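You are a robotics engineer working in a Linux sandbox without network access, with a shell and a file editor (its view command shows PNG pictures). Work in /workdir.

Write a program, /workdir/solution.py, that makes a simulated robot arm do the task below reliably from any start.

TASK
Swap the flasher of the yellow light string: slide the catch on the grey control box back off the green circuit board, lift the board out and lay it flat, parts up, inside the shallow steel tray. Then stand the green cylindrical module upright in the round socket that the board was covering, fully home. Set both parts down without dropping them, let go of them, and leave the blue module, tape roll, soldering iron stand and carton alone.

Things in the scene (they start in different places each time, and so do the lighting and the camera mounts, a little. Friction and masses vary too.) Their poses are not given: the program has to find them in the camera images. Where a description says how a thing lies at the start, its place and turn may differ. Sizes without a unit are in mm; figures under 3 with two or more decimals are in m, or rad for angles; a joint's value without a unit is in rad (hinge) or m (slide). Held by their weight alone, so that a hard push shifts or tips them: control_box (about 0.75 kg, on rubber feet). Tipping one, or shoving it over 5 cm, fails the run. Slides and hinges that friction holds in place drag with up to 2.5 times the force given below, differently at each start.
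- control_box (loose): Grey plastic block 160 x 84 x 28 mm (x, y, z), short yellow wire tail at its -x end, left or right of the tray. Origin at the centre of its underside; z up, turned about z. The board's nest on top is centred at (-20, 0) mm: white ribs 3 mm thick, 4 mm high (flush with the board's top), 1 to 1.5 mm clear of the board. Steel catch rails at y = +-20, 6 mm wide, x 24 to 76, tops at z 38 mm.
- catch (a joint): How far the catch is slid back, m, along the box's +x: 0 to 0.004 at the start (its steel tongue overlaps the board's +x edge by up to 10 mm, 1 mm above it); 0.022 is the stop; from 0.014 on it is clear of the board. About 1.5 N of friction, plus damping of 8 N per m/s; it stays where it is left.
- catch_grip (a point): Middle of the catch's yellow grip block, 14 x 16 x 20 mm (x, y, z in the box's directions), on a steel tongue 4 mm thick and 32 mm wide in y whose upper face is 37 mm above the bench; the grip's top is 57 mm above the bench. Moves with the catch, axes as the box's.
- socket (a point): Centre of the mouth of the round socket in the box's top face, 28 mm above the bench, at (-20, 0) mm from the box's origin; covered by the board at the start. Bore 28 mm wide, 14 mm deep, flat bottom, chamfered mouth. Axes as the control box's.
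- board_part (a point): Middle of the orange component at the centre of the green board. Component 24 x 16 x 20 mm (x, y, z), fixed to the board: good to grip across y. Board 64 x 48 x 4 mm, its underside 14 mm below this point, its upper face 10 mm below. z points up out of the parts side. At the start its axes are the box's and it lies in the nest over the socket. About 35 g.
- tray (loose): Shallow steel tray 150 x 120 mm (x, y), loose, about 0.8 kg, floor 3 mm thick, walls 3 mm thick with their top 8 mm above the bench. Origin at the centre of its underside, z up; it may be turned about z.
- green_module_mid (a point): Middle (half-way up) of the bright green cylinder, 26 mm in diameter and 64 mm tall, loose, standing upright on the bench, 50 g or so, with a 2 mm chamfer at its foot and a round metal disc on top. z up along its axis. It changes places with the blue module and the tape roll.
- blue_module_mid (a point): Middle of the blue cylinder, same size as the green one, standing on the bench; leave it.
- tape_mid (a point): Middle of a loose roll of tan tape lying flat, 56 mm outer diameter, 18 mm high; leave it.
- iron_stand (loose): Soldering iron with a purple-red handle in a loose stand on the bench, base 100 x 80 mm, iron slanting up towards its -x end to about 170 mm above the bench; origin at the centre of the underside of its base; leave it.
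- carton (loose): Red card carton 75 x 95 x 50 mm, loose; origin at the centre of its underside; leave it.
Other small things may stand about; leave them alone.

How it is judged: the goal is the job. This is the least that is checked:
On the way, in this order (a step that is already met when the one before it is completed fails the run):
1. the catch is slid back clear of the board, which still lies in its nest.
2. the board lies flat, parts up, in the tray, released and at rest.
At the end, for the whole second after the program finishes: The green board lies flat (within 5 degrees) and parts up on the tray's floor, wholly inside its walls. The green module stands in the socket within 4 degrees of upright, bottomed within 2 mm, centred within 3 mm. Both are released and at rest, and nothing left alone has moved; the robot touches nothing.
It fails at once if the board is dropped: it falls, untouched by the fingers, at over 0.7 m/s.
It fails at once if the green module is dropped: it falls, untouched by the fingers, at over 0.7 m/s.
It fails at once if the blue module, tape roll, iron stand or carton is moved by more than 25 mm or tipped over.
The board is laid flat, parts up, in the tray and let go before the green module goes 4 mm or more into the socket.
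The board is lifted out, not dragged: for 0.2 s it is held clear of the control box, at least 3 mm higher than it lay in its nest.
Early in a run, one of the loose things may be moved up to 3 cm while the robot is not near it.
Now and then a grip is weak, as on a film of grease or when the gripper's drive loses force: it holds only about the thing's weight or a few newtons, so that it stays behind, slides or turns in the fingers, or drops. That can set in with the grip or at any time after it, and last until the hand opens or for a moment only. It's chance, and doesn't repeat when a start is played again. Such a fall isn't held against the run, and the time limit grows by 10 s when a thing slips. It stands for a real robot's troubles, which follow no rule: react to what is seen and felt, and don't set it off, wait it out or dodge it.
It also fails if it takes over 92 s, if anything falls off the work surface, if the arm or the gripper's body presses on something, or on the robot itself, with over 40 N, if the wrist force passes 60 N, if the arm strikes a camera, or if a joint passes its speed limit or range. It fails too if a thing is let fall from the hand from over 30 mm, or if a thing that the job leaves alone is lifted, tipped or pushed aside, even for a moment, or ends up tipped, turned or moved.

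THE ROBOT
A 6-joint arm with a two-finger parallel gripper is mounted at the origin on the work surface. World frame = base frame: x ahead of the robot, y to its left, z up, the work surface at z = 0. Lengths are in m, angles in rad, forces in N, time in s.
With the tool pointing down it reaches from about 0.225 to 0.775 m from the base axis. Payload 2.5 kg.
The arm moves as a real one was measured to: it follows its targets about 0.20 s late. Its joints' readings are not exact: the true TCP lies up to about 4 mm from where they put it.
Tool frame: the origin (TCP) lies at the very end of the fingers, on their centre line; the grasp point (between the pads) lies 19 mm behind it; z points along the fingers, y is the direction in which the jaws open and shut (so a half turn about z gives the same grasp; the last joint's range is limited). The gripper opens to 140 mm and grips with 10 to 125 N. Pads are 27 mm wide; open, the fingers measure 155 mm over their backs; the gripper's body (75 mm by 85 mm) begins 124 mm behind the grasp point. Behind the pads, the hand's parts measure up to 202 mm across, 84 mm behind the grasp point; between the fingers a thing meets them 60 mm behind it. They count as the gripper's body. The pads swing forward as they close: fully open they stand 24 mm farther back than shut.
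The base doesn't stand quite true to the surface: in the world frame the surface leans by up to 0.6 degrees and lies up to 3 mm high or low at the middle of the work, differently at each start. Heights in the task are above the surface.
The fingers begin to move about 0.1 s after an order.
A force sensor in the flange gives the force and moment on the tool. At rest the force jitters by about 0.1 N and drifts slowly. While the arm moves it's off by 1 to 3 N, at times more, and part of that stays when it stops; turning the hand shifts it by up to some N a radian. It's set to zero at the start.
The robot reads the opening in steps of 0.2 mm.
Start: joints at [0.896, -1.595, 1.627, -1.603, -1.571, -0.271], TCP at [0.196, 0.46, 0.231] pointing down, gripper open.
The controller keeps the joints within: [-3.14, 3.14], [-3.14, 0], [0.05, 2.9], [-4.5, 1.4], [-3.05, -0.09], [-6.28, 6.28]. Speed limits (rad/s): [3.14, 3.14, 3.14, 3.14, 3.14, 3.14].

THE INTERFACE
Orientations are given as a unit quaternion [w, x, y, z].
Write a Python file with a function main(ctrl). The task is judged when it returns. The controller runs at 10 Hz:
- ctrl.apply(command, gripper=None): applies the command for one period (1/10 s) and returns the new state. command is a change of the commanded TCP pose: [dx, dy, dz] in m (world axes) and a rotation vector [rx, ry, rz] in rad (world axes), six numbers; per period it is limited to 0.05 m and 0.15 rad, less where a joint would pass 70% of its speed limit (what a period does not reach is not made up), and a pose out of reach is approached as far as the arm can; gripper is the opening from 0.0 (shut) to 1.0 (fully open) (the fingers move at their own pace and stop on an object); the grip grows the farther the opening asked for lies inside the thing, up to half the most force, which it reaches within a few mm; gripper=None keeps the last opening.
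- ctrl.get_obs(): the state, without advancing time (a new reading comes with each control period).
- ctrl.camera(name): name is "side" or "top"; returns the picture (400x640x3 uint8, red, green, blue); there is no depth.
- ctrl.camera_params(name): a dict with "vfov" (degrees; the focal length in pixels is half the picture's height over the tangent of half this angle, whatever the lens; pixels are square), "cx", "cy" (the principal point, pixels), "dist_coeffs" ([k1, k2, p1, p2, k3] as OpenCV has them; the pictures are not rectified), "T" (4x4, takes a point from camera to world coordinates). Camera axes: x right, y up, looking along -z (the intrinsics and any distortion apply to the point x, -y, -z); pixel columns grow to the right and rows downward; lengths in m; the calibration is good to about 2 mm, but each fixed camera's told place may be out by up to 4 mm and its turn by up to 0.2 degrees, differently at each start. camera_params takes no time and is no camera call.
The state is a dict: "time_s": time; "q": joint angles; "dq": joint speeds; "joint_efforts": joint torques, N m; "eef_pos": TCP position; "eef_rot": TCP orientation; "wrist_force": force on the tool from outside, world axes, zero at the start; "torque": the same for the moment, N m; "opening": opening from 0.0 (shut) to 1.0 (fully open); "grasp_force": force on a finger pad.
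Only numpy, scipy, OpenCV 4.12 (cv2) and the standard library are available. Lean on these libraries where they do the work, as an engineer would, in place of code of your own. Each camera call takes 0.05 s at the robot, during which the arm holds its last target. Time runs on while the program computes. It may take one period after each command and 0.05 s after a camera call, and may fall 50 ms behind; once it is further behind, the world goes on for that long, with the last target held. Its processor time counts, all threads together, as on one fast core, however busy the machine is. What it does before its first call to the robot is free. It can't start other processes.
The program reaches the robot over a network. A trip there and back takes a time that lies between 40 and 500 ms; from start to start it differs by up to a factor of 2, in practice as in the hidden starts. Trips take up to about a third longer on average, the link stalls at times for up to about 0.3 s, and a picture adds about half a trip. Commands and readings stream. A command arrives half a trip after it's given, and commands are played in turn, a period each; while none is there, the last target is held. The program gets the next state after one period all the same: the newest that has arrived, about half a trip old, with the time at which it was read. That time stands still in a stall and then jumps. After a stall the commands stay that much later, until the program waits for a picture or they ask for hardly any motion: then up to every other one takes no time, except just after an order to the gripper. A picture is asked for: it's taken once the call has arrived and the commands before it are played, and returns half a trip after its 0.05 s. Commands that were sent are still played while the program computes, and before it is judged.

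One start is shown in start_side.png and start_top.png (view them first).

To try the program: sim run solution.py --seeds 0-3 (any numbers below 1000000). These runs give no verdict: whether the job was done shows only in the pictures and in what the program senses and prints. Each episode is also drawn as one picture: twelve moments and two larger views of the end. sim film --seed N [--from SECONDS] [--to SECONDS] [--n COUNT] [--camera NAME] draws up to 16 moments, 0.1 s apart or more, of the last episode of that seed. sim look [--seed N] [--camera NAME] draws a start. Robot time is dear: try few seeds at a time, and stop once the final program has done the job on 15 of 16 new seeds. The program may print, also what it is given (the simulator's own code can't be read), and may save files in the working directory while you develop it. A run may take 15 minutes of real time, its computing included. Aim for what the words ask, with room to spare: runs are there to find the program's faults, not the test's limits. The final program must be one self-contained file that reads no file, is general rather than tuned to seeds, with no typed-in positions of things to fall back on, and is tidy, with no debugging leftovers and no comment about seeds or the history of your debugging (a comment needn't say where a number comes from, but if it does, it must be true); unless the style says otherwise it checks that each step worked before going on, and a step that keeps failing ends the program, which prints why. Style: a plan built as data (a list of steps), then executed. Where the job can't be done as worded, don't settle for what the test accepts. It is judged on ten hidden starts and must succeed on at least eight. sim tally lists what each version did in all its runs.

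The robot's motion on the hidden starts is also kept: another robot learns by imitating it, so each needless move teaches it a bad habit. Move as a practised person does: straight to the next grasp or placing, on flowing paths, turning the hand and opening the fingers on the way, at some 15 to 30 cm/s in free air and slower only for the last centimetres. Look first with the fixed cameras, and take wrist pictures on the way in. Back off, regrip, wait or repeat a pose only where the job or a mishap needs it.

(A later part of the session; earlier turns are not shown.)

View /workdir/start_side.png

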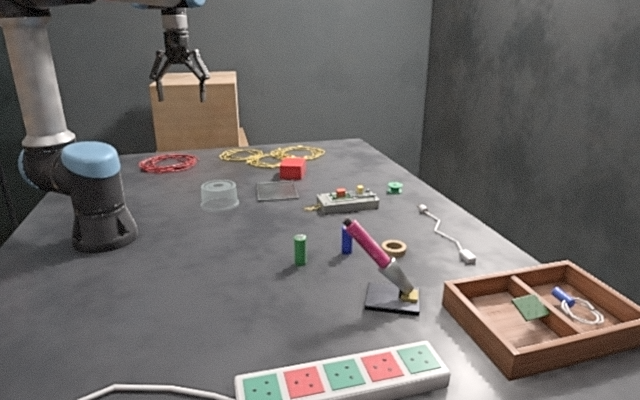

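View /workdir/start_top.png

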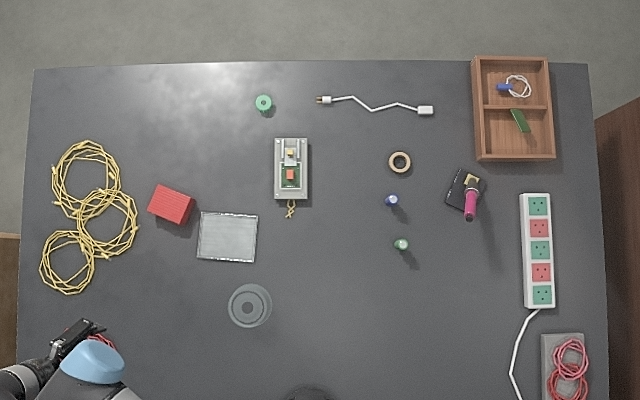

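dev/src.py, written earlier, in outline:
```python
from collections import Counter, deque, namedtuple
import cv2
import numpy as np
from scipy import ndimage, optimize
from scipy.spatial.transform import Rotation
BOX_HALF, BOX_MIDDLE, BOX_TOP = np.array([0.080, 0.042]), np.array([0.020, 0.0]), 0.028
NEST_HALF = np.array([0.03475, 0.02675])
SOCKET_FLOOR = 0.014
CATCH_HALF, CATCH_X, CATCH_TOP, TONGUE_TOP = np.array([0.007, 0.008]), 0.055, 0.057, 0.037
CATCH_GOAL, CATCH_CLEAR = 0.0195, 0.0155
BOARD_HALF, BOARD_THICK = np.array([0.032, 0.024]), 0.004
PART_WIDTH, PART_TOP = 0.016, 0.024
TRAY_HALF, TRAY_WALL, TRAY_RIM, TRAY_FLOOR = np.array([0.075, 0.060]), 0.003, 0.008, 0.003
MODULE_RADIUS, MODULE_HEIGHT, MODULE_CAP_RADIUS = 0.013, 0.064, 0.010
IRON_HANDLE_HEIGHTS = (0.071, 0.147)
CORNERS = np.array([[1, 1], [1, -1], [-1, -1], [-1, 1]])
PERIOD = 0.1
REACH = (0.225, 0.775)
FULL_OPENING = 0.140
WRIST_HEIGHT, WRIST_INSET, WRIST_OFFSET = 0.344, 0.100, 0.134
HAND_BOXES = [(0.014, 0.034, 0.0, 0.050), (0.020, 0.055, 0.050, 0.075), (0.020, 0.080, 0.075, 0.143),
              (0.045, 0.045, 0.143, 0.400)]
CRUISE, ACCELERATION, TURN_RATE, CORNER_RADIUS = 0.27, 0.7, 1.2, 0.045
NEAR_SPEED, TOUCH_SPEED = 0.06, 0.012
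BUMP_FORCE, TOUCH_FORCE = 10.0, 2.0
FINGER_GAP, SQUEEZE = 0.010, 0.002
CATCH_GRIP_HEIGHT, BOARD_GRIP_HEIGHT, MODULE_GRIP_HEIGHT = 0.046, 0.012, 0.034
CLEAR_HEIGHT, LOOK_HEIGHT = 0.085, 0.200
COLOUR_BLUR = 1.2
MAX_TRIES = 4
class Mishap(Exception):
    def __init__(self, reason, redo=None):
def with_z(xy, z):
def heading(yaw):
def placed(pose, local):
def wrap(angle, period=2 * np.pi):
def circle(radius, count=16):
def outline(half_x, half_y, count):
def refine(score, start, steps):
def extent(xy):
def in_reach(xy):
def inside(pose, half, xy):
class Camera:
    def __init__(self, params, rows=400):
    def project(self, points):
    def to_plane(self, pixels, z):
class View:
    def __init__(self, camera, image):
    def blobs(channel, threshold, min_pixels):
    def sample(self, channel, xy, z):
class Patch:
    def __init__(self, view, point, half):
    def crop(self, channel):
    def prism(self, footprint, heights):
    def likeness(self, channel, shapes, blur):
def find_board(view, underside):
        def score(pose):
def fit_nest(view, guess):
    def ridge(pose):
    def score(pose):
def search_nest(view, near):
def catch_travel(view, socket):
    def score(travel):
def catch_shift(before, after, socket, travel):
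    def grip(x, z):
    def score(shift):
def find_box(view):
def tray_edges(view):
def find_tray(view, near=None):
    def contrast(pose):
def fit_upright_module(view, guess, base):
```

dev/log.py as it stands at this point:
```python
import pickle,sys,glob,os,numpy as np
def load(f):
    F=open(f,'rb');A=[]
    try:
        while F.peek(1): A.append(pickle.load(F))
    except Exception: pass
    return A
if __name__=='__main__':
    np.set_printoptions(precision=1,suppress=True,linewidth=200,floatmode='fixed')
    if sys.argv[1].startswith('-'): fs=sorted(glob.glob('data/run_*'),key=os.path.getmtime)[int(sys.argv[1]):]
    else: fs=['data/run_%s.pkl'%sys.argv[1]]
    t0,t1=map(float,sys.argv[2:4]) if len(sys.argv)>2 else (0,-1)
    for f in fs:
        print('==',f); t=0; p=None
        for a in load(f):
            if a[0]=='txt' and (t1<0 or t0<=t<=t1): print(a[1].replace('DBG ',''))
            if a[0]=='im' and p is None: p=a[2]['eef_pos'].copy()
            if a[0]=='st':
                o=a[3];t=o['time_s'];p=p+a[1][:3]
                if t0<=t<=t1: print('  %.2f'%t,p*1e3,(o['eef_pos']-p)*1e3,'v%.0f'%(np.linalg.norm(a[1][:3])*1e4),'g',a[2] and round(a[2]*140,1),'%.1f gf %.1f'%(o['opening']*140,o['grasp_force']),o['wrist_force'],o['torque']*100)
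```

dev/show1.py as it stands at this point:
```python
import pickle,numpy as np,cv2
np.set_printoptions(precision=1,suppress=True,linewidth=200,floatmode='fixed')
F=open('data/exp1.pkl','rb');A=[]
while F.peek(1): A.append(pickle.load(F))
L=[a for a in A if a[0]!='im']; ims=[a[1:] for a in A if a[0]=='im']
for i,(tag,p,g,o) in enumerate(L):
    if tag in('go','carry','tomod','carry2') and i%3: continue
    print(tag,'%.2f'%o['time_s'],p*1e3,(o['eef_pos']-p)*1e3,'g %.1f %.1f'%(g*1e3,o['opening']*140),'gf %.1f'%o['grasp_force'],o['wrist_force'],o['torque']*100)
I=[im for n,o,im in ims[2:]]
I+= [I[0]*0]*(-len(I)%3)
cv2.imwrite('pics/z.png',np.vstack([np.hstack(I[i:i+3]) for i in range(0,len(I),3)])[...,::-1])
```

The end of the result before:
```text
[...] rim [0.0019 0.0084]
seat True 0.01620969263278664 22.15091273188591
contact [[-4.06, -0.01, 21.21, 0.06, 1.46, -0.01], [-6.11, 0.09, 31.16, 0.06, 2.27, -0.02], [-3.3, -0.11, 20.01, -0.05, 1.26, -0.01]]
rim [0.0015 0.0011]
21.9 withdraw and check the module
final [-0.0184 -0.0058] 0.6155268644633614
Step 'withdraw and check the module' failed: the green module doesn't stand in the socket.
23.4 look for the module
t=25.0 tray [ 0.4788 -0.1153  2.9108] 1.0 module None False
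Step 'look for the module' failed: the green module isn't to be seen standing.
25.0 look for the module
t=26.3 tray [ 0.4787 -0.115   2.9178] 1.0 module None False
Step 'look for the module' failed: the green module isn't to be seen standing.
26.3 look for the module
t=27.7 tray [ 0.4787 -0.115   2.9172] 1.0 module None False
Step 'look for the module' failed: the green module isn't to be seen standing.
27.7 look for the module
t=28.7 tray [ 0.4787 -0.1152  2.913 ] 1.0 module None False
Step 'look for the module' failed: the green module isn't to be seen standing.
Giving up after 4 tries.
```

```bash
cd /workdir; python3 dev/log.py 4092958 3.5 8.9; python3 dev/log.py 4092958 18 22; python3 dev/log.py 4170013 0 13.2; python3 dev/log.py 4170013 21.5 23
cat > dev/crops.py <<'E'
import sys; sys.path.insert(0,'dev')
from src import *
from log import load
A=load('data/run_%s.pkl'%sys.argv[1]); cam=Camera(A[0][1]['top']); sc=Camera(A[0][1]['side'])
I=[a for a in A if a[0]=='im']; box=find_box(View(cam,I[0][3])); out=[]
for _,n,o,im in I:
    u,v=(cam if n=='top' else sc).project([*box[:2],.03]).astype(int)
    c=cv2.resize(im[v-45:v+35,u-40:u+40],None,fx=4,fy=4,interpolation=cv2.INTER_CUBIC); cv2.putText(c,'%s %.1f'%(n,o['time_s']),(3,15),0,.5,(255,255,0)); out.append(c)
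out+=[out[0]*0]*(-len(out)%5)
cv2.imwrite('pics/z.png',np.vstack([np.hstack(out[i:i+5]) for i in range(0,len(out),5)])[...,::-1])
E
python3 dev/crops.py 4092958
```

View /workdir/pics/z.png

```text
== data/run_4092958.pkl
  3.58 [622.9 129.1  49.0] [-0.7  0.6 16.2] v56 g None 36.0 gf 0.0 [-1.1 -1.5  0.2] [-1.7 -3.1 -2.7]
  3.68 [622.9 129.1  46.0] [-0.3  0.2 12.0] v30 g None 36.0 gf 0.0 [-1.5 -2.0  0.4] [-0.1 -3.9 -1.8]
  3.78 [622.9 129.1  46.0] [-0.1  0.1  6.3] v0 g None 36.0 gf 0.0 [-1.7 -0.9  0.2] [-1.0 -2.5 -3.5]
  3.88 [622.9 129.1  46.0] [-0.1  0.0  2.6] v0 g None 36.0 gf 0.0 [-1.5 -1.1  0.2] [ 0.2 -2.2 -2.0]
  3.98 [622.9 129.1  46.0] [-0.0  0.0  1.1] v0 g None 36.0 gf 0.0 [-1.3 -1.2  0.2] [ 0.2 -2.3 -2.2]
  4.08 [622.9 129.1  46.0] [-0.0  0.0  0.4] v0 g 33.5 36.0 gf 0.0 [-1.0 -1.4  0.2] [-0.3 -2.2 -2.2]
feel 36.0 0.01
  4.18 [622.9 129.1  46.0] [0.0 0.0 0.2] v0 g 31.0 33.6 gf 0.0 [-1.2 -1.3  0.5] [ 0.1 -2.6 -2.3]
feel 33.6 0.01
  4.28 [622.9 129.1  46.0] [ 0.0 -0.0  0.0] v0 g 28.5 31.2 gf 0.0 [-1.0 -1.3  0.5] [ 0.7 -1.4 -2.2]
feel 31.2 -0.02
  4.38 [622.9 129.1  46.0] [ 0.0 -0.0  0.0] v0 g 26.0 28.9 gf 0.0 [-1.1 -1.2  0.4] [-0.8 -1.3 -2.0]
feel 28.9 0.02
  4.48 [622.9 129.1  46.0] [ 0.0 -0.0  0.0] v0 g 23.5 26.3 gf 0.0 [-1.2 -1.4  0.5] [-0.1 -2.1 -2.8]
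feel 26.3 0.01
  4.58 [622.9 129.1  46.0] [0.0 0.0 0.0] v0 g 21.0 23.7 gf 0.0 [-1.1 -1.2  0.7] [-0.1 -3.1 -2.1]
feel 23.7 0.02
  4.68 [622.9 129.1  46.0] [0.0 0.0 0.0] v0 g 18.5 21.1 gf 0.0 [-1.1 -1.4  0.4] [-0.8 -2.0 -1.9]
feel 21.1 0.02
  4.73 [622.9 129.1  46.0] [0.0 0.0 0.0] v0 g 16.0 21.1 gf 0.0 [-1.0 -1.2  0.6] [-0.2 -1.8 -2.7]
feel 21.1 0.01
  4.73 [622.9 129.1  46.0] [0.0 0.0 0.0] v0 g 16.0 21.1 gf 0.0 [-1.0 -1.2  0.6] [-0.2 -1.8 -2.7]
feel 21.1 0.01
  4.98 [622.9 129.1  46.0] [-0.1  0.4  0.1] v0 g 14.0 16.1 gf 1.3 [-2.0  1.0  0.9] [82.6 29.2 -2.9]
  5.08 [622.9 129.1  46.0] [-0.1  0.4  0.0] v0 g 14.0 16.1 gf 1.3 [-2.0  1.2  1.3] [83.0 28.1 -1.7]
  5.18 [622.9 129.1  46.0] [-0.1  0.4  0.1] v0 g 14.0 14.7 gf 20.2 [-2.5  1.2  2.4] [89.6 53.6 -2.6]
offset [0. 0.]
5.2 slide the catch back
  5.28 [625.1 129.9  46.0] [-2.2 -0.4  0.1] v23 g None 14.7 gf 20.3 [-2.6  1.1  2.7] [90.7 48.5 -3.5]
  5.38 [628.0 131.0  46.0] [-5.2 -1.4  0.1] v32 g None 14.7 gf 20.3 [-2.5  1.0  2.2] [90.1 51.3 -3.2]
  5.48 [631.0 132.1  46.0] [-7.9 -2.3  0.0] v32 g None 14.7 gf 20.4 [-5.4  1.1  3.7] [ 73.7 139.4  -4.2]
  5.58 [634.0 133.2  46.0] [-9.4 -2.9  0.1] v32 g None 14.7 gf 20.4 [-6.0  1.3  3.8] [ 78.3 141.6  -5.3]
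  5.68 [637.0 134.2  46.0] [-10.0  -3.1   0.1] v32 g None 14.7 gf 20.4 [-5.5  0.6  3.5] [ 79.9 143.4  -5.5]
  5.78 [639.1 135.0  46.0] [-9.6 -3.0  0.1] v23 g None 14.7 gf 20.4 [-5.6  0.6  3.9] [ 81.6 143.5  -5.9]
  5.88 [639.1 135.0  46.0] [-6.5 -1.8  0.1] v0 g None 14.7 gf 20.4 [-5.5  0.6  3.9] [ 81.5 145.5  -5.2]
  5.98 [639.1 135.0  46.0] [-3.7 -0.8  0.1] v0 g None 14.7 gf 20.5 [-5.7  1.1  4.2] [ 83.1 142.9  -5.3]
  6.08 [639.1 135.0  46.0] [-1.7 -0.1  0.1] v0 g None 14.7 gf 20.5 [-5.6  1.1  4.1] [ 85.2 139.5  -4.9]
  6.18 [639.1 135.0  46.0] [-0.8  0.2  0.1] v0 g None 14.7 gf 20.5 [-5.5  1.3  4.3] [ 84.1 138.9  -4.8]
  6.28 [639.1 135.0  46.0] [-0.5  0.3  0.2] v0 g 36.0 14.7 gf 20.5 [-5.4  1.0  4.2] [ 82.3 136.8  -5.0]
  6.38 [639.1 135.0  46.0] [-0.3  0.4  0.2] v0 g 36.0 14.7 gf 20.5 [-5.2  1.0  4.2] [ 82.0 136.7  -4.6]
  6.48 [639.1 135.0  46.0] [-0.1  0.2  0.1] v0 g 36.0 24.7 gf 0.0 [-1.3 -1.4 -0.1] [ 0.2 -4.5 -3.4]
  6.58 [639.1 135.0  46.0] [0.0 0.0 0.0] v0 g 36.0 36.0 gf 0.0 [-1.5 -1.5 -0.3] [-0.1 -1.8 -3.5]
6.6 reach the board
  6.68 [639.1 135.0  49.2] [-0.0  0.0 -3.2] v32 g 36.0 36.0 gf 0.0 [-1.7 -1.3 -0.3] [ 1.6 -3.5 -1.4]
  6.78 [639.1 135.0  58.9] [  0.0  -0.0 -12.9] v96 g None 36.0 gf 0.0 [-1.7 -1.3 -0.3] [ 1.5 -2.7 -2.4]
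  6.88 [637.0 134.3  68.2] [  2.1   0.7 -21.6] v96 g None 36.0 gf 0.0 [-1.4 -1.4 -0.0] [ 0.5 -3.3 -3.1]
  6.97 [628.4 131.1  73.9] [ 10.6   3.9 -24.2] v108 g None 36.0 gf 0.0 [-1.6 -1.5 -0.8] [ 1.1 -2.3 -2.9]
  7.08 [612.6 125.4  76.7] [ 26.0   9.4 -19.8] v171 g None 36.0 gf 0.0 [-1.2 -0.9 -0.3] [ 3.2 -5.9 -2.8]
  7.18 [592.5 118.1  76.4] [ 43.4  15.7 -11.8] v214 g None 36.0 gf 0.0 [-0.8 -1.0  0.3] [  4.2 -11.8  -3.1]
  7.28 [578.0 112.8  72.4] [50.4 18.2 -1.7] v160 g None 36.0 gf 0.0 [-0.6 -1.2  0.8] [  5.6 -13.2  -2.0]
  7.38 [570.7 110.1  65.4] [44.7 16.0  8.9] v104 g None 36.0 gf 0.0 [-0.9 -1.0  0.1] [ 3.2 -7.5 -1.8]
  7.48 [569.1 109.6  55.5] [30.4 10.7 19.5] v101 g None 36.0 gf 0.0 [-1.3 -1.4  0.2] [-1.7  2.2 -1.8]
  7.58 [569.1 109.6  48.9] [16.7  5.8 23.5] v66 g None 36.0 gf 0.0 [-1.3 -1.6  0.9] [-3.5  9.1 -2.0]
  7.68 [569.1 109.6  43.2] [ 7.7  2.6 23.3] v58 g None 36.0 gf 0.0 [-1.7 -2.1  0.6] [-3.3  7.4 -2.9]
  7.78 [569.1 109.6  40.0] [ 3.2  1.0 18.9] v32 g None 36.0 gf 0.0 [-2.3 -1.2 -0.3] [-2.5  3.1 -2.2]
7.8 check the catch
catch_shift -0.0062 0.0065 0.88 0.0171 0.87
7.8 grip the board
t=7.8 tray [ 0.4789 -0.1147  2.9205] 0.77 module [ 0.6135 -0.2971  0.    ] True
  8.24 [569.1 109.6  40.0] [-0.0 -0.0  0.5] v0 g None 36.0 gf 0.0 [-1.5 -1.1  0.1] [ 0.1 -1.6 -3.1]
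  8.35 [569.1 109.6  40.0] [0.0 0.0 0.2] v0 g 30.0 36.0 gf 0.0 [-1.3 -1.1  0.4] [ 0.1 -2.8 -2.8]
  8.45 [569.1 109.6  40.0] [-0.0  0.0  0.0] v0 g 24.0 30.6 gf 0.0 [-1.3 -1.3  0.1] [ 0.3 -2.4 -2.2]
  8.55 [569.1 109.6  40.0] [ 0.0 -0.0  0.1] v0 g 18.0 24.7 gf 0.0 [-1.3 -1.2  0.1] [ 0.4 -1.7 -2.4]
  8.65 [569.1 109.6  40.0] [ 0.0 -0.0  0.0] v0 g 14.0 18.7 gf 0.0 [-1.1 -1.2  0.0] [ 0.6 -2.5 -1.9]
  8.75 [569.1 109.6  40.0] [ 0.1 -0.0  0.1] v0 g 14.0 14.9 gf 19.8 [-1.6 -1.3  2.1] [ 3.8 13.0 -2.4]
8.8 carry the board
  8.85 [569.1 109.6  41.0] [ 0.1 -0.0 -0.9] v10 g None 14.7 gf 21.2 [-1.4 -1.3  1.6] [ 2.6  7.1 -2.1]
== data/run_4092958.pkl
  18.04 [578.3 109.0 105.6] [  6.0 -58.9  13.2] v129 g None 24.7 gf 20.5 [-1.8 -1.7  0.1] [ 6.9 -2.6 -2.9]
  18.14 [578.0 112.4  93.8] [  4.2 -38.8  23.3] v122 g None 24.7 gf 20.5 [-1.0 -0.3 -0.2] [13.9 -0.0 -3.6]
  18.24 [578.0 112.4  84.3] [  2.3 -20.7  28.4] v95 g None 24.7 gf 20.5 [-0.6  0.0  0.2] [16.2  0.1 -2.3]
  18.33 [578.0 112.4  79.9] [  1.3 -10.1  26.0] v45 g None 24.7 gf 20.5 [-1.0 -0.6 -0.3] [12.7 -1.8 -2.5]
  18.44 [578.0 112.4  75.7] [ 0.5 -3.7 20.1] v42 g None 24.7 gf 20.5 [-1.2 -0.6 -0.1] [ 7.0 -2.5 -2.4]
  18.54 [578.0 112.4  71.5] [ 0.1 -1.4 16.2] v42 g None 24.7 gf 20.5 [-1.4 -0.9 -1.0] [ 2.8 -1.5 -2.5]
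  18.64 [578.0 112.4  68.0] [ 0.1 -0.5 13.7] v35 g None 24.7 gf 20.5 [-1.2 -1.0 -0.3] [ 1.7 -2.5 -2.5]
18.6 seat the module
  18.74 [578.0 112.4  66.8] [ 0.0 -0.2 10.1] v12 g None 24.7 gf 20.5 [-1.0 -0.5 -0.4] [-0.0 -2.0 -2.2]
  18.84 [578.0 112.4  65.6] [ 0.0 -0.0  7.1] v12 g None 24.7 gf 20.5 [-0.8 -1.1 -0.6] [ 0.4 -3.1 -1.4]
  18.93 [578.0 112.4  64.4] [-0.0 -0.0  5.3] v12 g None 24.7 gf 20.5 [-1.2 -1.2 -0.3] [-0.8 -3.7 -2.7]
  18.97 [578.0 112.4  63.2] [-0.1 -0.0  5.7] v12 g None 24.7 gf 20.5 [-1.3 -0.7 -0.6] [-0.3 -2.4 -3.5]
  19.13 [578.0 112.4  62.0] [-0.1  0.0  4.1] v12 g None 24.7 gf 20.5 [-1.3 -1.1 -0.5] [ 0.4 -2.5 -2.8]
  19.24 [578.0 112.4  60.8] [-0.0 -0.0  3.9] v12 g None 24.7 gf 21.0 [-2.4 -1.6  5.3] [-8.0 32.4 -2.5]
  19.34 [578.0 112.4  64.2] [ 0.6 -0.0  0.2] v34 g None 24.7 gf 21.9 [-4.1 -1.5 17.3] [ -3.0 108.5  -3.4]
seat True 0.016359327810354776 21.860176250338554
  19.44 [578.0 112.4  64.2] [ 1.2 -0.1 -0.0] v0 g None 24.9 gf 22.7 [-6.1 -1.5 27.8] [  0.2 190.6  -3.0]
  19.53 [578.0 112.4  64.2] [ 1.1 -0.1  0.1] v0 g None 24.9 gf 22.0 [-4.0 -1.5 18.4] [ -6.8 107.6  -2.4]
contact [[-2.84, -0.64, 17.69, -0.03, 1.11, -0.01], [-4.9, -0.59, 28.23, -0.0, 1.93, -0.0], [-2.77, -0.6, 18.81, -0.07, 1.1, 0.0]]
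rim [-0.0026  0.009 ]
  19.63 [578.5 110.5  65.3] [ 0.3  1.9 -0.8] v23 g None 24.7 gf 21.2 [-0.8 -1.6  8.2] [-10.3 -20.2  -1.7]
  19.74 [578.5 110.5  65.3] [ 0.1  1.8 -0.7] v0 g None 24.7 gf 20.9 [-0.6 -1.2  4.9] [  4.4 -36.1  -2.2]
  19.83 [578.5 110.5  65.3] [-0.1  1.5 -0.6] v0 g None 24.7 gf 20.6 [-1.3 -0.9  1.3] [12.1 -6.7 -3.3]
  19.94 [578.5 110.5  64.1] [-0.2  0.6  0.8] v12 g None 24.7 gf 20.5 [-1.2 -0.8 -0.8] [-0.7 -2.1 -2.4]
  20.04 [578.5 110.5  62.9] [-0.0  0.2  2.3] v12 g None 24.7 gf 20.5 [-1.2 -1.1 -0.7] [ 0.0 -3.5 -2.0]
  20.14 [578.5 110.5  61.7] [-0.1  0.1  3.1] v12 g None 24.7 gf 20.5 [-1.1 -0.9 -0.6] [ 0.5 -2.3 -2.4]
  20.24 [578.5 110.5  60.5] [0.3 0.0 4.0] v12 g None 24.7 gf 21.3 [-3.1 -1.1  9.5] [ 1.3 61.6 -3.6]
  20.34 [578.5 110.5  64.0] [ 0.8 -0.0  0.3] v35 g None 24.9 gf 22.1 [-5.1 -1.5 20.5] [  4.9 135.6  -3.3]
seat True 0.01626712832455643 22.14603692293167
  20.43 [578.5 110.5  64.0] [ 1.3 -0.0  0.1] v0 g None 24.9 gf 23.0 [-7.3 -1.1 30.8] [  5.9 215.9  -3.3]
  20.54 [578.5 110.5  64.0] [ 1.2 -0.0  0.3] v0 g None 24.9 gf 22.1 [-4.2 -1.5 19.1] [ -5.4 113.9  -4.0]
contact [[-3.84, -0.62, 20.91, 0.04, 1.38, -0.01], [-6.06, -0.25, 31.26, 0.05, 2.18, -0.01], [-2.97, -0.62, 19.52, -0.06, 1.16, -0.02]]
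rim [0.0019 0.0084]
  20.64 [578.1 108.5  65.3] [ 1.4  1.9 -0.8] v24 g None 24.7 gf 21.2 [-0.9 -1.6  9.0] [ -8.3 -15.6  -1.6]
  20.74 [578.1 108.5  65.3] [ 1.2  1.8 -0.7] v0 g None 24.7 gf 21.0 [-0.5 -1.2  6.0] [  4.5 -39.3  -2.6]
  20.84 [578.1 108.5  65.3] [ 0.7  1.4 -0.6] v0 g None 24.7 gf 20.6 [-1.2 -1.1  1.3] [11.5 -9.7 -2.9]
  20.93 [578.1 108.5  64.1] [0.2 0.7 0.8] v12 g None 24.7 gf 20.5 [-1.1 -1.0 -0.6] [-0.2 -1.4 -1.9]
  21.04 [578.1 108.5  62.9] [0.1 0.2 2.2] v12 g None 24.7 gf 20.5 [-1.3 -0.7 -0.5] [ 0.6 -1.0 -1.8]
  21.14 [578.1 108.5  61.7] [0.0 0.1 3.1] v12 g None 24.7 gf 20.5 [-1.3 -0.8 -0.7] [ 0.6 -2.6 -1.3]
  21.24 [578.1 108.5  60.5] [0.3 0.0 4.0] v12 g None 24.7 gf 21.3 [-3.2 -0.8  9.6] [ 2.1 59.0 -3.5]
  21.34 [578.1 108.5  64.0] [0.8 0.0 0.2] v35 g None 24.9 gf 22.2 [-5.3 -0.9 20.8] [  6.1 143.3  -3.6]
seat True 0.01620969263278664 22.15091273188591
  21.43 [578.1 108.5  64.0] [ 1.3 -0.0  0.1] v0 g None 24.9 gf 23.0 [-7.4 -0.8 30.7] [  6.8 224.8  -4.8]
  21.54 [578.1 108.5  64.0] [ 1.2 -0.0  0.3] v0 g None 24.9 gf 22.1 [-4.5 -1.0 19.6] [ -4.8 123.3  -3.6]
contact [[-4.06, -0.01, 21.21, 0.06, 1.46, -0.01], [-6.11, 0.09, 31.16, 0.06, 2.27, -0.02], [-3.3, -0.11, 20.01, -0.05, 1.26, -0.01]]
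rim [0.0015 0.0011]
  21.64 [578.1 108.5  64.0] [ 0.9 -0.0  0.5] v0 g 46.0 24.7 gf 21.3 [-1.0 -1.5  9.2] [-9.5 -9.5 -2.5]
  21.74 [578.1 108.5  64.0] [ 0.8 -0.1  0.6] v0 g 46.0 24.7 gf 21.0 [-0.2 -1.4  6.0] [ -5.6 -44.0  -1.8]
  21.84 [578.1 108.5  64.0] [ 0.1 -0.0  0.1] v0 g 46.0 38.8 gf 0.0 [-1.1 -1.6 -0.4] [ 0.9 -0.1 -2.7]
  21.93 [578.1 108.5  64.0] [ 0.0 -0.0 -0.0] v0 g 46.0 46.0 gf 0.0 [-1.1 -1.5 -0.1] [ 2.2 -1.6 -2.0]
21.9 withdraw and check the module
== data/run_4170013.pkl
0.0 survey the bench
box [0.5139 0.0058 5.8462] 0.0036875000000000002
t=0.0 tray [0.5639 0.3236 1.7137] 1.0 module [ 0.5284 -0.2688  0.    ] True
0.0 grip the catch
  0.51 [198.5 457.1 230.5] [-2.1  2.7  0.7] v35 g 36.0 140.1 gf 0.0 [-0.0  0.1 -0.2] [-0.1  0.3  1.3]
  0.60 [204.7 449.1 228.3] [-7.9 10.3  2.8] v103 g None 134.1 gf 0.0 [-0.2  0.2 -0.4] [ 3.9  0.6 -0.1]
  0.70 [215.0 435.8 224.7] [-16.4  21.2   5.7] v173 g None 109.3 gf 0.0 [-1.0  0.6 -0.3] [6.1 4.9 0.6]
  0.80 [229.5 417.1 219.6] [-26.3  34.1   9.3] v241 g None 84.4 gf 0.0 [-1.0  1.1 -0.1] [10.1  6.6 -0.8]
  0.90 [245.5 396.4 214.0] [-35.5  46.2  12.6] v268 g None 59.3 gf 0.0 [-1.0  0.8 -0.1] [10.5  8.3 -0.4]
  1.01 [261.6 375.7 208.3] [-40.8  53.4  14.6] v268 g None 36.4 gf 0.0 [-0.6  1.1 -0.2] [10.3  9.2 -0.5]
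  1.11 [277.6 354.9 202.7] [-43.4  57.2  15.6] v268 g None 36.0 gf 0.0 [-0.7  1.0 -0.2] [ 5.7  5.5 -0.2]
  1.21 [293.7 334.2 197.1] [-44.3  58.8  16.0] v268 g None 36.0 gf 0.0 [-0.6  1.1 -0.3] [2.4 4.7 0.1]
  1.30 [309.7 313.5 191.4] [-45.9  61.0  16.6] v268 g None 36.0 gf 0.0 [-2.4  0.3 -0.2] [1.8 4.9 0.3]
  1.41 [325.7 292.7 185.8] [-44.7  59.6  16.2] v268 g None 36.0 gf 0.0 [-2.1  1.2 -0.4] [2.5 7.3 0.6]
  1.51 [341.8 272.0 180.1] [-44.8  59.7  16.2] v268 g None 36.0 gf 0.0 [-2.1  0.7 -0.4] [1.6 8.7 1.6]
  1.60 [357.8 251.3 174.5] [-46.2  61.5  16.6] v268 g None 36.0 gf 0.0 [-3.4  1.2 -0.0] [1.5 9.8 1.3]
  1.71 [373.9 230.6 168.9] [-44.8  59.9  16.2] v268 g None 36.0 gf 0.0 [-3.8  0.4 -0.1] [-1.5 14.1  1.0]
  1.80 [389.9 209.8 163.2] [-46.2  61.7  16.6] v268 g None 36.0 gf 0.0 [-5.5  0.1 -0.3] [-1.9 16.4  0.8]
  1.90 [406.0 189.1 157.6] [-46.2  61.7  16.6] v268 g None 36.0 gf 0.0 [-5.4 -0.7  0.0] [-3.1 18.6  1.1]
  2.01 [422.0 168.4 152.0] [-44.9  60.1  16.2] v268 g None 36.0 gf 0.0 [-6.3 -1.3  0.2] [-2.8 22.8  1.6]
  2.11 [438.1 147.6 146.3] [-45.0  60.1  16.2] v268 g None 36.0 gf 0.0 [-7.5 -1.2  0.1] [-4.9 24.3  0.3]
  2.20 [454.1 126.9 140.7] [-46.4  61.8  16.7] v268 g None 36.0 gf 0.0 [-9.1 -2.1  0.1] [-6.6 27.1 -0.2]
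  2.29 [470.1 106.2 135.1] [-47.7  63.6  17.2] v268 g None 36.0 gf 0.0 [-8.3 -2.1  0.2] [-9.2 28.9 -0.3]
box [0.5139 0.0057 5.8463] 0.0038125
  2.59 [480.5  92.8 131.4] [-16.9  22.7   6.0] v173 g None 36.0 gf 0.0 [-9.5 -5.2 -0.4] [-28.4  22.2  -1.6]
  2.68 [494.6  74.7 126.5] [-25.4  33.3   9.0] v235 g None 36.0 gf 0.0 [-10.4  -4.1  -0.2] [-10.6  38.2  -1.9]
  2.78 [509.8  54.9 121.1] [-32.2  42.3  11.6] v255 g None 36.0 gf 0.0 [-9.6 -3.9 -0.8] [-8.5 39.8 -1.9]
  2.89 [525.1  35.2 115.8] [-35.2  46.4  12.7] v255 g None 36.0 gf 0.0 [-10.4  -5.2   0.5] [-11.7  37.2  -2.4]
  2.98 [540.4  15.5 110.4] [-38.1  50.4  13.8] v255 g None 36.0 gf 0.0 [-10.4  -5.5   0.4] [-15.2  37.2  -3.0]
  3.08 [553.8  -1.8 103.3] [-37.0  49.1  15.9] v230 g None 36.0 gf 0.0 [-10.0  -4.7   0.5] [-18.8  35.4  -2.1]
  3.18 [562.3 -12.8  93.7] [-30.7  41.0  20.1] v169 g None 36.0 gf 0.0 [-10.6  -6.6  -0.2] [-24.3  32.7  -2.7]
  3.29 [566.5 -18.2  82.2] [-20.4  27.4  24.4] v134 g None 36.0 gf 0.0 [-10.2  -7.0   0.1] [-29.5  29.9  -1.9]
  3.39 [567.2 -19.2  68.8] [-11.1  15.1  29.0] v134 g None 36.0 gf 0.0 [-10.6  -7.4   0.7] [-32.8  29.0  -3.7]
  3.49 [567.2 -19.2  60.4] [-4.8  6.7 26.8] v84 g None 36.0 gf 0.0 [-10.3  -6.8   0.2] [-32.5  30.2  -3.7]
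  3.58 [567.2 -19.2  54.8] [-2.0  2.9 21.9] v57 g None 36.0 gf 0.0 [-10.3  -7.3   0.0] [-29.1  31.4  -2.6]
  3.69 [567.2 -19.2  49.1] [-0.7  1.0 17.1] v57 g None 36.0 gf 0.0 [-10.6  -7.1  -0.2] [-25.7  33.9  -3.4]
  3.78 [567.2 -19.2  46.0] [-0.3  0.4 13.5] v31 g None 36.0 gf 0.0 [-10.5  -7.3   0.3] [-25.4  33.6  -3.7]
  3.89 [567.2 -19.2  46.0] [-0.1  0.1  7.1] v0 g None 36.0 gf 0.0 [-10.4  -6.8  -0.3] [-24.1  34.1  -3.9]
  3.99 [567.2 -19.2  46.0] [-0.1  0.0  3.1] v0 g None 36.0 gf 0.0 [-10.7  -6.3   0.1] [-24.5  35.5  -3.1]
  4.09 [567.2 -19.2  46.0] [-0.1  0.0  1.2] v0 g None 36.0 gf 0.0 [-10.6  -6.5   0.1] [-23.5  34.7  -3.5]
  4.18 [567.2 -19.2  46.0] [-0.0 -0.0  0.4] v0 g 33.5 36.0 gf 0.0 [-10.6  -6.8   0.0] [-23.1  34.9  -4.4]
feel 36.0 0.01
  4.29 [567.2 -19.2  46.0] [-0.0 -0.0  0.2] v0 g 31.0 34.0 gf 0.0 [-10.6  -6.6   0.1] [-23.5  34.8  -3.3]
feel 34.0 -0.00
  4.38 [567.2 -19.2  46.0] [ 0.0 -0.0  0.1] v0 g 28.5 31.8 gf 0.0 [-10.5  -6.9   0.1] [-24.3  35.4  -2.6]
feel 31.8 -0.03
  4.48 [567.2 -19.2  46.0] [-0.0 -0.0  0.0] v0 g 26.0 29.5 gf 0.0 [-10.6  -6.6   0.1] [-23.7  33.9  -2.5]
feel 29.5 0.01
  4.59 [567.2 -19.2  46.0] [-0.0  0.0 -0.0] v0 g 23.5 26.5 gf 0.0 [-10.3  -6.6   0.1] [-24.0  33.7  -3.9]
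feel 26.5 -0.00
  4.69 [567.2 -19.2  46.0] [-0.0 -0.0 -0.0] v0 g 21.0 24.1 gf 0.0 [-10.6  -6.7   0.2] [-24.2  35.2  -3.4]
feel 24.1 -0.02
  4.79 [567.2 -19.2  46.0] [-0.0  0.0 -0.0] v0 g 18.5 21.5 gf 0.0 [-10.5  -6.9   0.2] [-24.6  33.9  -3.0]
feel 21.5 -0.02
  4.89 [567.2 -19.2  46.0] [-0.0 -0.2  0.1] v0 g 16.0 19.1 gf 1.7 [-12.5 -10.5   1.2] [-134.2  100.6   -1.1]
feel 19.1 -3.73
  4.99 [566.3 -21.2  46.0] [0.9 1.6 0.1] v23 g 19.1 16.5 gf 0.8 [-11.4  -9.3   1.2] [-84.4  67.5  -1.7]
  5.08 [566.3 -21.2  46.0] [0.9 1.7 0.1] v0 g None 17.9 gf 0.0 [-10.4  -6.9   0.1] [-27.5  33.0  -3.6]
  5.19 [566.3 -21.2  46.0] [0.4 0.9 0.0] v0 g None 19.1 gf 0.0 [-10.7  -7.2   0.2] [-26.0  36.7  -3.0]
  5.29 [566.3 -21.2  46.0] [ 0.2  0.4 -0.0] v0 g None 19.1 gf 0.0 [-10.7  -6.9   0.3] [-24.4  35.2  -2.8]
  5.38 [566.3 -21.2  46.0] [0.1 0.2 0.0] v0 g 14.0 19.1 gf 0.3 [-10.3  -6.1   0.0] [-6.7 25.3 -2.7]
  5.49 [566.3 -21.2  46.0] [0.2 0.4 0.0] v0 g 14.0 15.7 gf 4.1 [-8.0 -1.5  1.2] [74.0 -8.2 -2.5]
  5.58 [566.3 -21.2  46.0] [0.1 0.1 0.1] v0 g 14.0 14.7 gf 20.8 [-10.7  -6.1   1.6] [ 8.4 42.1 -2.8]
offset [-0.001  -0.0021]
5.6 slide the catch back
  5.69 [568.6 -22.3  46.0] [-2.3  1.2  0.1] v26 g None 14.7 gf 20.8 [-10.8  -6.0   1.5] [10.0 40.0 -1.9]
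  5.78 [571.8 -23.8  46.0] [-5.3  2.6  0.1] v35 g None 14.7 gf 20.9 [-11.9  -5.7   2.3] [23.5 79.1 -2.8]
  5.89 [574.9 -25.3  46.0] [-7.0  3.5  0.1] v35 g None 14.7 gf 20.8 [-12.2  -5.8   2.2] [22.5 83.7 -2.6]
  5.99 [578.1 -26.8  46.0] [-7.8  3.8  0.1] v35 g None 14.7 gf 20.9 [-12.0  -5.0   2.1] [23.1 84.8 -3.0]
  6.09 [580.5 -27.9  46.0] [-7.3  3.6  0.1] v26 g None 14.7 gf 20.9 [-12.0  -5.3   2.0] [22.5 85.1 -2.6]
  6.18 [580.5 -27.9  46.0] [-4.6  2.3  0.1] v0 g None 14.7 gf 20.9 [-12.2  -5.6   2.6] [21.5 84.1 -2.6]
  6.29 [580.5 -27.9  46.0] [-2.0  1.1  0.1] v0 g None 14.7 gf 20.9 [-12.1  -5.9   2.5] [20.3 78.9 -3.1]
  6.39 [580.5 -27.9  46.0] [-0.7  0.5  0.1] v0 g None 14.7 gf 20.9 [-11.8  -5.8   2.7] [19.6 76.9 -2.2]
  6.47 [580.5 -27.9  46.0] [-0.3  0.3  0.1] v0 g 36.0 14.7 gf 20.9 [-12.1  -5.2   2.9] [19.5 76.3 -3.4]
  6.58 [580.5 -27.9  46.0] [-0.1  0.2  0.1] v0 g 36.0 17.1 gf 0.0 [-10.9  -6.7  -0.0] [-25.3  36.6  -3.4]
  6.68 [580.5 -27.9  46.0] [-0.0  0.0 -0.0] v0 g 36.0 35.6 gf 0.0 [-10.5  -6.8   0.0] [-24.3  34.8  -4.3]
6.7 reach the board
  6.79 [580.5 -27.9  49.3] [ 0.0  0.0 -3.2] v32 g 36.0 36.0 gf 0.0 [-10.7  -6.6   0.1] [-24.2  34.8  -4.1]
  6.89 [580.5 -27.9  58.9] [ -0.1   0.0 -12.5] v96 g None 36.0 gf 0.0 [-10.7  -6.8   0.3] [-24.0  35.0  -3.3]
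  6.99 [578.4 -26.9  68.2] [  1.9  -0.9 -19.3] v96 g None 36.0 gf 0.0 [-10.5  -6.7  -0.6] [-24.1  36.5  -3.3]
  7.08 [570.2 -23.1  73.9] [ 10.0  -4.7 -19.5] v108 g None 36.0 gf 0.0 [-10.2  -6.8  -0.4] [-25.1  33.3  -3.5]
  7.18 [554.9 -15.9  76.8] [ 23.7 -11.1 -14.6] v171 g None 36.0 gf 0.0 [-10.2  -6.7   0.2] [-27.7  26.7  -3.6]
  7.28 [535.5  -6.9  76.4] [ 37.6 -17.6  -7.5] v214 g None 36.0 gf 0.0 [-9.4 -7.3  0.1] [-31.0  21.5  -2.7]
  7.39 [521.5  -0.3  72.4] [ 39.6 -18.4   1.3] v160 g None 36.0 gf 0.0 [-9.9 -7.0  1.2] [-28.3  25.0  -3.2]
  7.47 [514.5   3.0  65.5] [ 34.1 -15.8   9.7] v104 g None 36.0 gf 0.0 [-10.4  -6.5   0.4] [-25.1  34.1  -2.8]
  7.58 [513.0   3.6  55.5] [20.0 -9.1 18.1] v101 g None 36.0 gf 0.0 [-10.3  -6.6   0.1] [-20.1  41.2  -2.9]
  7.67 [513.0   3.6  48.9] [10.3 -4.6 20.3] v66 g None 36.0 gf 0.0 [-11.6  -6.5   0.5] [-19.5  44.7  -3.7]
  7.78 [513.0   3.6  43.2] [ 4.1 -1.8 18.2] v58 g None 36.0 gf 0.0 [-10.6  -6.2  -0.2] [-20.5  40.7  -3.1]
  7.88 [513.0   3.6  40.0] [ 1.6 -0.7 14.1] v32 g None 36.0 gf 0.0 [-10.7  -6.8   0.6] [-23.2  38.7  -2.6]
7.9 check the catch
catch_shift -0.0037 0.0037 0.98 0.0154 0.97
7.9 grip the board
t=7.9 tray [0.5735 0.3363 1.7169] 1.0 module [ 0.5285 -0.269   0.    ] True
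  8.31 [513.0   3.6  40.0] [0.0 0.0 0.4] v0 g None 36.0 gf 0.0 [-10.8  -7.0   0.5] [-24.3  35.1  -3.5]
  8.41 [513.0   3.6  40.0] [-0.0  0.0  0.1] v0 g 30.0 36.0 gf 0.0 [-10.8  -7.0   0.5] [-24.9  35.3  -2.7]
  8.50 [513.0   3.6  40.0] [-0.0 -0.0  0.0] v0 g 24.0 32.0 gf 0.0 [-10.5  -6.8   0.4] [-25.3  35.1  -2.9]
  8.61 [513.0   3.6  40.0] [-0.0 -0.0  0.0] v0 g 18.0 25.1 gf 0.0 [-10.8  -7.0   0.5] [-24.7  36.1  -3.4]
  8.72 [513.0   3.6  40.0] [ 0.0  0.0 -0.0] v0 g 14.0 19.1 gf 0.0 [-10.6  -7.0   0.5] [-25.2  36.2  -2.6]
  8.82 [513.0   3.6  40.0] [ 0.1 -0.0  0.0] v0 g 14.0 14.9 gf 18.6 [-11.1  -6.8   4.8] [-13.2  47.2  -2.2]
8.8 carry the board
  8.91 [513.0   3.6  41.0] [ 0.1 -0.1 -0.8] v10 g None 14.9 gf 22.1 [-10.9  -6.9   2.7] [-18.2  41.1  -3.3]
  9.01 [513.0   3.6  42.9] [ 0.1 -0.0 -2.7] v19 g None 14.9 gf 22.0 [-10.7  -6.8   0.4] [-24.7  32.9  -4.0]
  9.12 [513.0   3.6  44.9] [-0.1  0.0 -4.0] v20 g None 14.9 gf 22.0 [-10.8  -7.1  -0.3] [-25.1  34.7  -4.3]
  9.21 [513.0   3.6  47.5] [-0.1  0.0 -5.4] v26 g None 14.9 gf 22.0 [-10.9  -7.2  -0.4] [-24.3  35.4  -3.3]
  9.31 [513.0   3.6  55.7] [ -0.0  -0.0 -11.8] v82 g None 14.9 gf 22.0 [-10.6  -7.2  -0.4] [-24.9  35.0  -3.1]
  9.42 [513.0   3.7  70.2] [ -0.2   0.0 -23.1] v145 g None 14.9 gf 22.0 [-10.6  -7.0  -0.9] [-24.5  35.1  -3.5]
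  9.45 [513.6   7.4  82.6] [ -0.8  -3.7 -33.8] v130 g None 14.9 gf 22.0 [-10.6  -6.8  -1.0] [-24.7  34.6  -3.4]
  9.61 [515.4  16.9  91.2] [ -2.2 -12.8 -27.8] v129 g None 14.9 gf 22.0 [-9.9 -7.5 -0.1] [-27.9  35.0  -3.1]
  9.71 [518.4  34.0  96.2] [ -4.6 -27.2 -21.4] v181 g None 14.9 gf 22.0 [-10.8  -7.5  -0.7] [-33.4  36.5  -3.0]
  9.81 [522.8  58.1  97.0] [ -7.5 -44.1 -12.5] v245 g None 14.9 gf 22.0 [-10.8  -8.1   0.1] [-36.8  36.1  -3.0]
  9.91 [527.4  84.0  97.0] [ -9.7 -56.9  -5.8] v263 g None 14.9 gf 22.0 [-11.0  -7.7  -0.2] [-37.2  37.2  -3.7]
  10.01 [532.1 110.0  97.0] [-10.8 -63.5  -2.3] v263 g None 14.9 gf 22.0 [-11.4  -7.2  -0.9] [-33.6  37.3  -4.1]
  10.11 [536.8 135.9  97.0] [-11.1 -66.3  -0.8] v263 g None 14.9 gf 22.0 [-10.7  -8.2  -0.4] [-30.2  36.5  -4.2]
  10.22 [541.5 161.8  97.0] [-10.8 -65.4  -0.2] v263 g None 14.9 gf 22.0 [-11.5  -7.9  -0.3] [-31.5  35.5  -4.5]
  10.31 [546.1 187.8  97.0] [-11.3 -67.9   0.0] v263 g None 14.9 gf 22.0 [-11.0  -9.3  -0.3] [-31.2  36.6  -5.4]
  10.41 [550.8 213.7  97.0] [-11.2 -68.1   0.2] v263 g None 14.9 gf 22.0 [-11.7  -8.7   0.1] [-31.4  35.7  -4.7]
  10.51 [555.5 239.6  97.0] [-11.2 -68.2   0.2] v263 g None 14.9 gf 22.0 [-10.7 -10.1   0.1] [-33.4  36.4  -5.6]
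  10.62 [560.1 265.6  97.0] [-10.9 -66.0   0.2] v263 g None 14.9 gf 22.0 [-10.5 -10.9  -0.3] [-35.1  37.1  -5.6]
  10.71 [564.7 291.1  97.0] [-11.1 -67.9   0.3] v260 g None 14.9 gf 22.0 [-10.5 -11.4   0.5] [-37.1  36.1  -7.2]
  10.81 [568.4 311.4  94.0] [-10.2 -62.2   3.2] v208 g None 14.9 gf 22.0 [-11.1 -12.1  -0.1] [-38.2  35.1  -6.5]
  10.91 [570.7 324.5  86.5] [ -8.0 -50.1  10.5] v152 g None 14.9 gf 22.0 [ -9.4 -11.7  -0.2] [-34.4  32.8  -7.3]
  11.02 [572.1 331.9  74.7] [ -5.3 -34.1  19.7] v140 g None 14.9 gf 22.0 [ -9.9 -11.6   0.5] [-31.2  33.4  -7.7]
  11.12 [572.5 334.3  57.3] [ -3.1 -20.1  31.3] v175 g None 14.9 gf 22.0 [-10.8 -11.9   0.1] [-31.4  33.2  -7.4]
  11.21 [572.5 334.3  41.4] [ -1.3 -10.1  38.3] v160 g None 14.9 gf 22.0 [-10.4 -10.7   0.1] [-31.0  32.9  -7.9]
  11.31 [572.5 334.3  32.1] [-0.4 -4.1 33.8] v93 g None 14.9 gf 22.0 [-10.2 -12.0   0.2] [-33.8  31.6  -8.0]
  11.42 [572.5 334.3  26.2] [-0.1 -1.4 24.0] v59 g None 14.9 gf 22.0 [-10.2 -12.7  -1.2] [-38.5  33.7  -8.3]
  11.52 [572.5 334.3  22.0] [-0.1 -0.5 16.9] v42 g None 14.9 gf 22.0 [-10.2 -12.1  -0.8] [-40.5  33.2  -7.9]
11.5 lay the board in the tray
  11.61 [572.5 334.3  20.8] [-0.1 -0.2 10.6] v12 g None 14.9 gf 22.0 [-10.6 -12.2  -0.3] [-41.3  34.5  -8.2]
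  11.72 [572.5 334.3  19.6] [-0.0 -0.1  5.9] v12 g None 14.9 gf 22.0 [-10.1 -12.3  -0.3] [-41.9  33.7  -7.2]
  11.81 [572.5 334.3  18.4] [-0.1 -0.1  4.3] v12 g None 14.9 gf 22.0 [-10.2 -12.1  -0.2] [-40.4  32.6  -7.5]
  11.90 [572.5 334.3  17.2] [-0.0 -0.0  3.7] v12 g None 14.9 gf 22.0 [ -9.7 -12.2  -0.3] [-40.6  32.1  -8.4]
  12.01 [572.5 334.3  16.0] [-0.0  0.0  3.3] v12 g None 14.9 gf 22.0 [-10.0 -12.4  -0.5] [-41.5  33.9  -8.4]
  12.12 [572.5 334.3  14.8] [-0.0 -0.0  3.0] v12 g None 14.9 gf 22.0 [ -9.9 -12.0  -0.1] [-42.2  32.6  -7.2]
  12.21 [572.5 334.3  13.6] [0.3 0.1 3.6] v12 g None 14.9 gf 23.0 [-11.9 -13.0  10.8] [-53.1  85.2  -7.3]
  12.32 [572.5 334.3  16.7] [1.0 0.4 0.3] v31 g None 14.9 gf 24.2 [-14.0 -13.4  22.6] [-79.8 170.4  -9.2]
lay True 0.002059566506416949 24.178192019462585
  12.42 [572.5 334.3  16.7] [1.2 0.4 0.3] v0 g 46.0 14.9 gf 23.9 [-12.8 -12.9  19.4] [-62.0 118.6  -8.0]
  12.52 [572.5 334.3  16.7] [0.7 0.3 0.2] v0 g 46.0 20.7 gf 0.0 [-10.3 -11.6  -0.5] [-41.1  36.5  -8.4]
  12.62 [572.5 334.3  16.7] [ 0.0  0.0 -0.3] v0 g 46.0 44.6 gf 0.0 [-10.0 -11.9   0.3] [-41.2  34.3  -7.3]
12.6 reach the module
t=12.6 tray [0.55   0.3285 1.7813] 0.36 module [ 0.5285 -0.269   0.    ] True
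yaw -1.2217304763960306 0.02106743902470857 -0.009794287539073576
  12.88 [572.5 334.3  20.1] [ 0.0 -0.0 -3.4] v34 g 46.0 46.0 gf 0.0 [-10.2 -11.6   0.2] [-40.9  33.4  -8.6]
  12.97 [572.5 334.3  30.3] [ -0.1  -0.0 -13.0] v101 g None 46.0 gf 0.0 [ -9.9 -12.0  -0.1] [-41.4  32.5  -8.1]
  13.07 [572.5 334.3  47.2] [ -0.1  -0.0 -26.6] v169 g None 46.0 gf 0.0 [ -9.7 -11.8  -0.8] [-40.6  32.6  -7.3]
  13.18 [572.5 333.8  69.3] [ -0.1   0.4 -40.5] v221 g None 46.0 gf 0.0 [-10.2 -11.9  -0.7] [-41.1  34.0  -8.0]
== data/run_4170013.pkl
  21.52 [513.0   4.0  48.8] [-0.0 -0.0  3.3] v12 g None 24.9 gf 21.5 [  7.0 -10.2  -0.5] [-36.2 -25.4 -11.3]
  21.62 [513.0   4.0  47.6] [-0.0  0.0  3.3] v12 g None 24.9 gf 21.5 [  7.1 -10.7  -0.6] [-37.4 -25.7 -11.7]
  21.71 [513.0   4.0  46.4] [-0.0 -0.0  3.5] v12 g None 24.9 gf 21.5 [  7.0 -10.7  -0.7] [-36.8 -25.5 -12.3]
  21.82 [513.0   4.0  45.2] [ 0.5 -0.1  4.1] v12 g None 24.9 gf 23.1 [ 2.4 -9.7 19.3] [ -8.2 150.8 -11.5]
  21.93 [513.0   4.0  48.8] [ 0.8 -0.3  0.1] v36 g None 24.9 gf 24.4 [-3.6 -9.0 35.3] [  6.1 353.1 -15.3]
seat True 0.0009640577115694188 24.430037140846252
  22.02 [513.0   4.0  48.8] [ 1.2 -0.4 -0.1] v0 g 46.0 24.9 gf 25.0 [-4.6 -9.0 39.4] [  9.2 385.5 -17.2]
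  22.12 [513.0   4.0  48.8] [ 0.9 -0.3  0.2] v0 g 46.0 24.9 gf 23.4 [  1.4 -10.4  20.6] [-26.5 174.0 -14.1]
  22.15 [513.0   4.0  48.8] [ 0.6 -0.2 -0.1] v0 g 46.0 30.8 gf 0.0 [  6.5 -10.5  -0.8] [-36.1 -20.8 -11.5]
  22.15 [513.0   4.0  48.8] [ 0.6 -0.2 -0.1] v0 g 46.0 30.8 gf 0.0 [  6.5 -10.5  -0.8] [-36.1 -20.8 -11.5]
  22.43 [513.0   4.0  48.8] [ 0.0 -0.0 -0.1] v0 g 46.0 46.0 gf 0.0 [  7.4 -10.5   0.2] [-36.7 -25.4 -10.9]
22.4 withdraw and check the module
  22.52 [513.0   4.0  52.0] [-0.0  0.0 -3.2] v32 g None 46.0 gf 0.0 [  7.0 -10.4   0.1] [-37.8 -25.1 -12.4]
  22.62 [513.0   4.0  61.5] [  0.0   0.0 -12.7] v95 g None 46.0 gf 0.0 [  7.3 -10.8  -0.0] [-37.2 -26.0 -11.2]
  22.73 [513.0   4.0  77.5] [ -0.1   0.0 -28.1] v159 g None 46.0 gf 0.0 [  7.0 -10.9  -0.5] [-38.1 -26.1 -12.1]
  22.82 [513.0   5.3  96.3] [ -0.1  -1.3 -43.8] v189 g None 46.0 gf 0.0 [ 7.2 -9.9 -1.0] [-36.4 -25.5 -11.9]
  22.92 [513.0  12.1 111.4] [ -0.2  -8.1 -52.1] v166 g None 46.0 gf 0.0 [  6.9 -10.7  -0.6] [-38.0 -25.2 -11.9]
```

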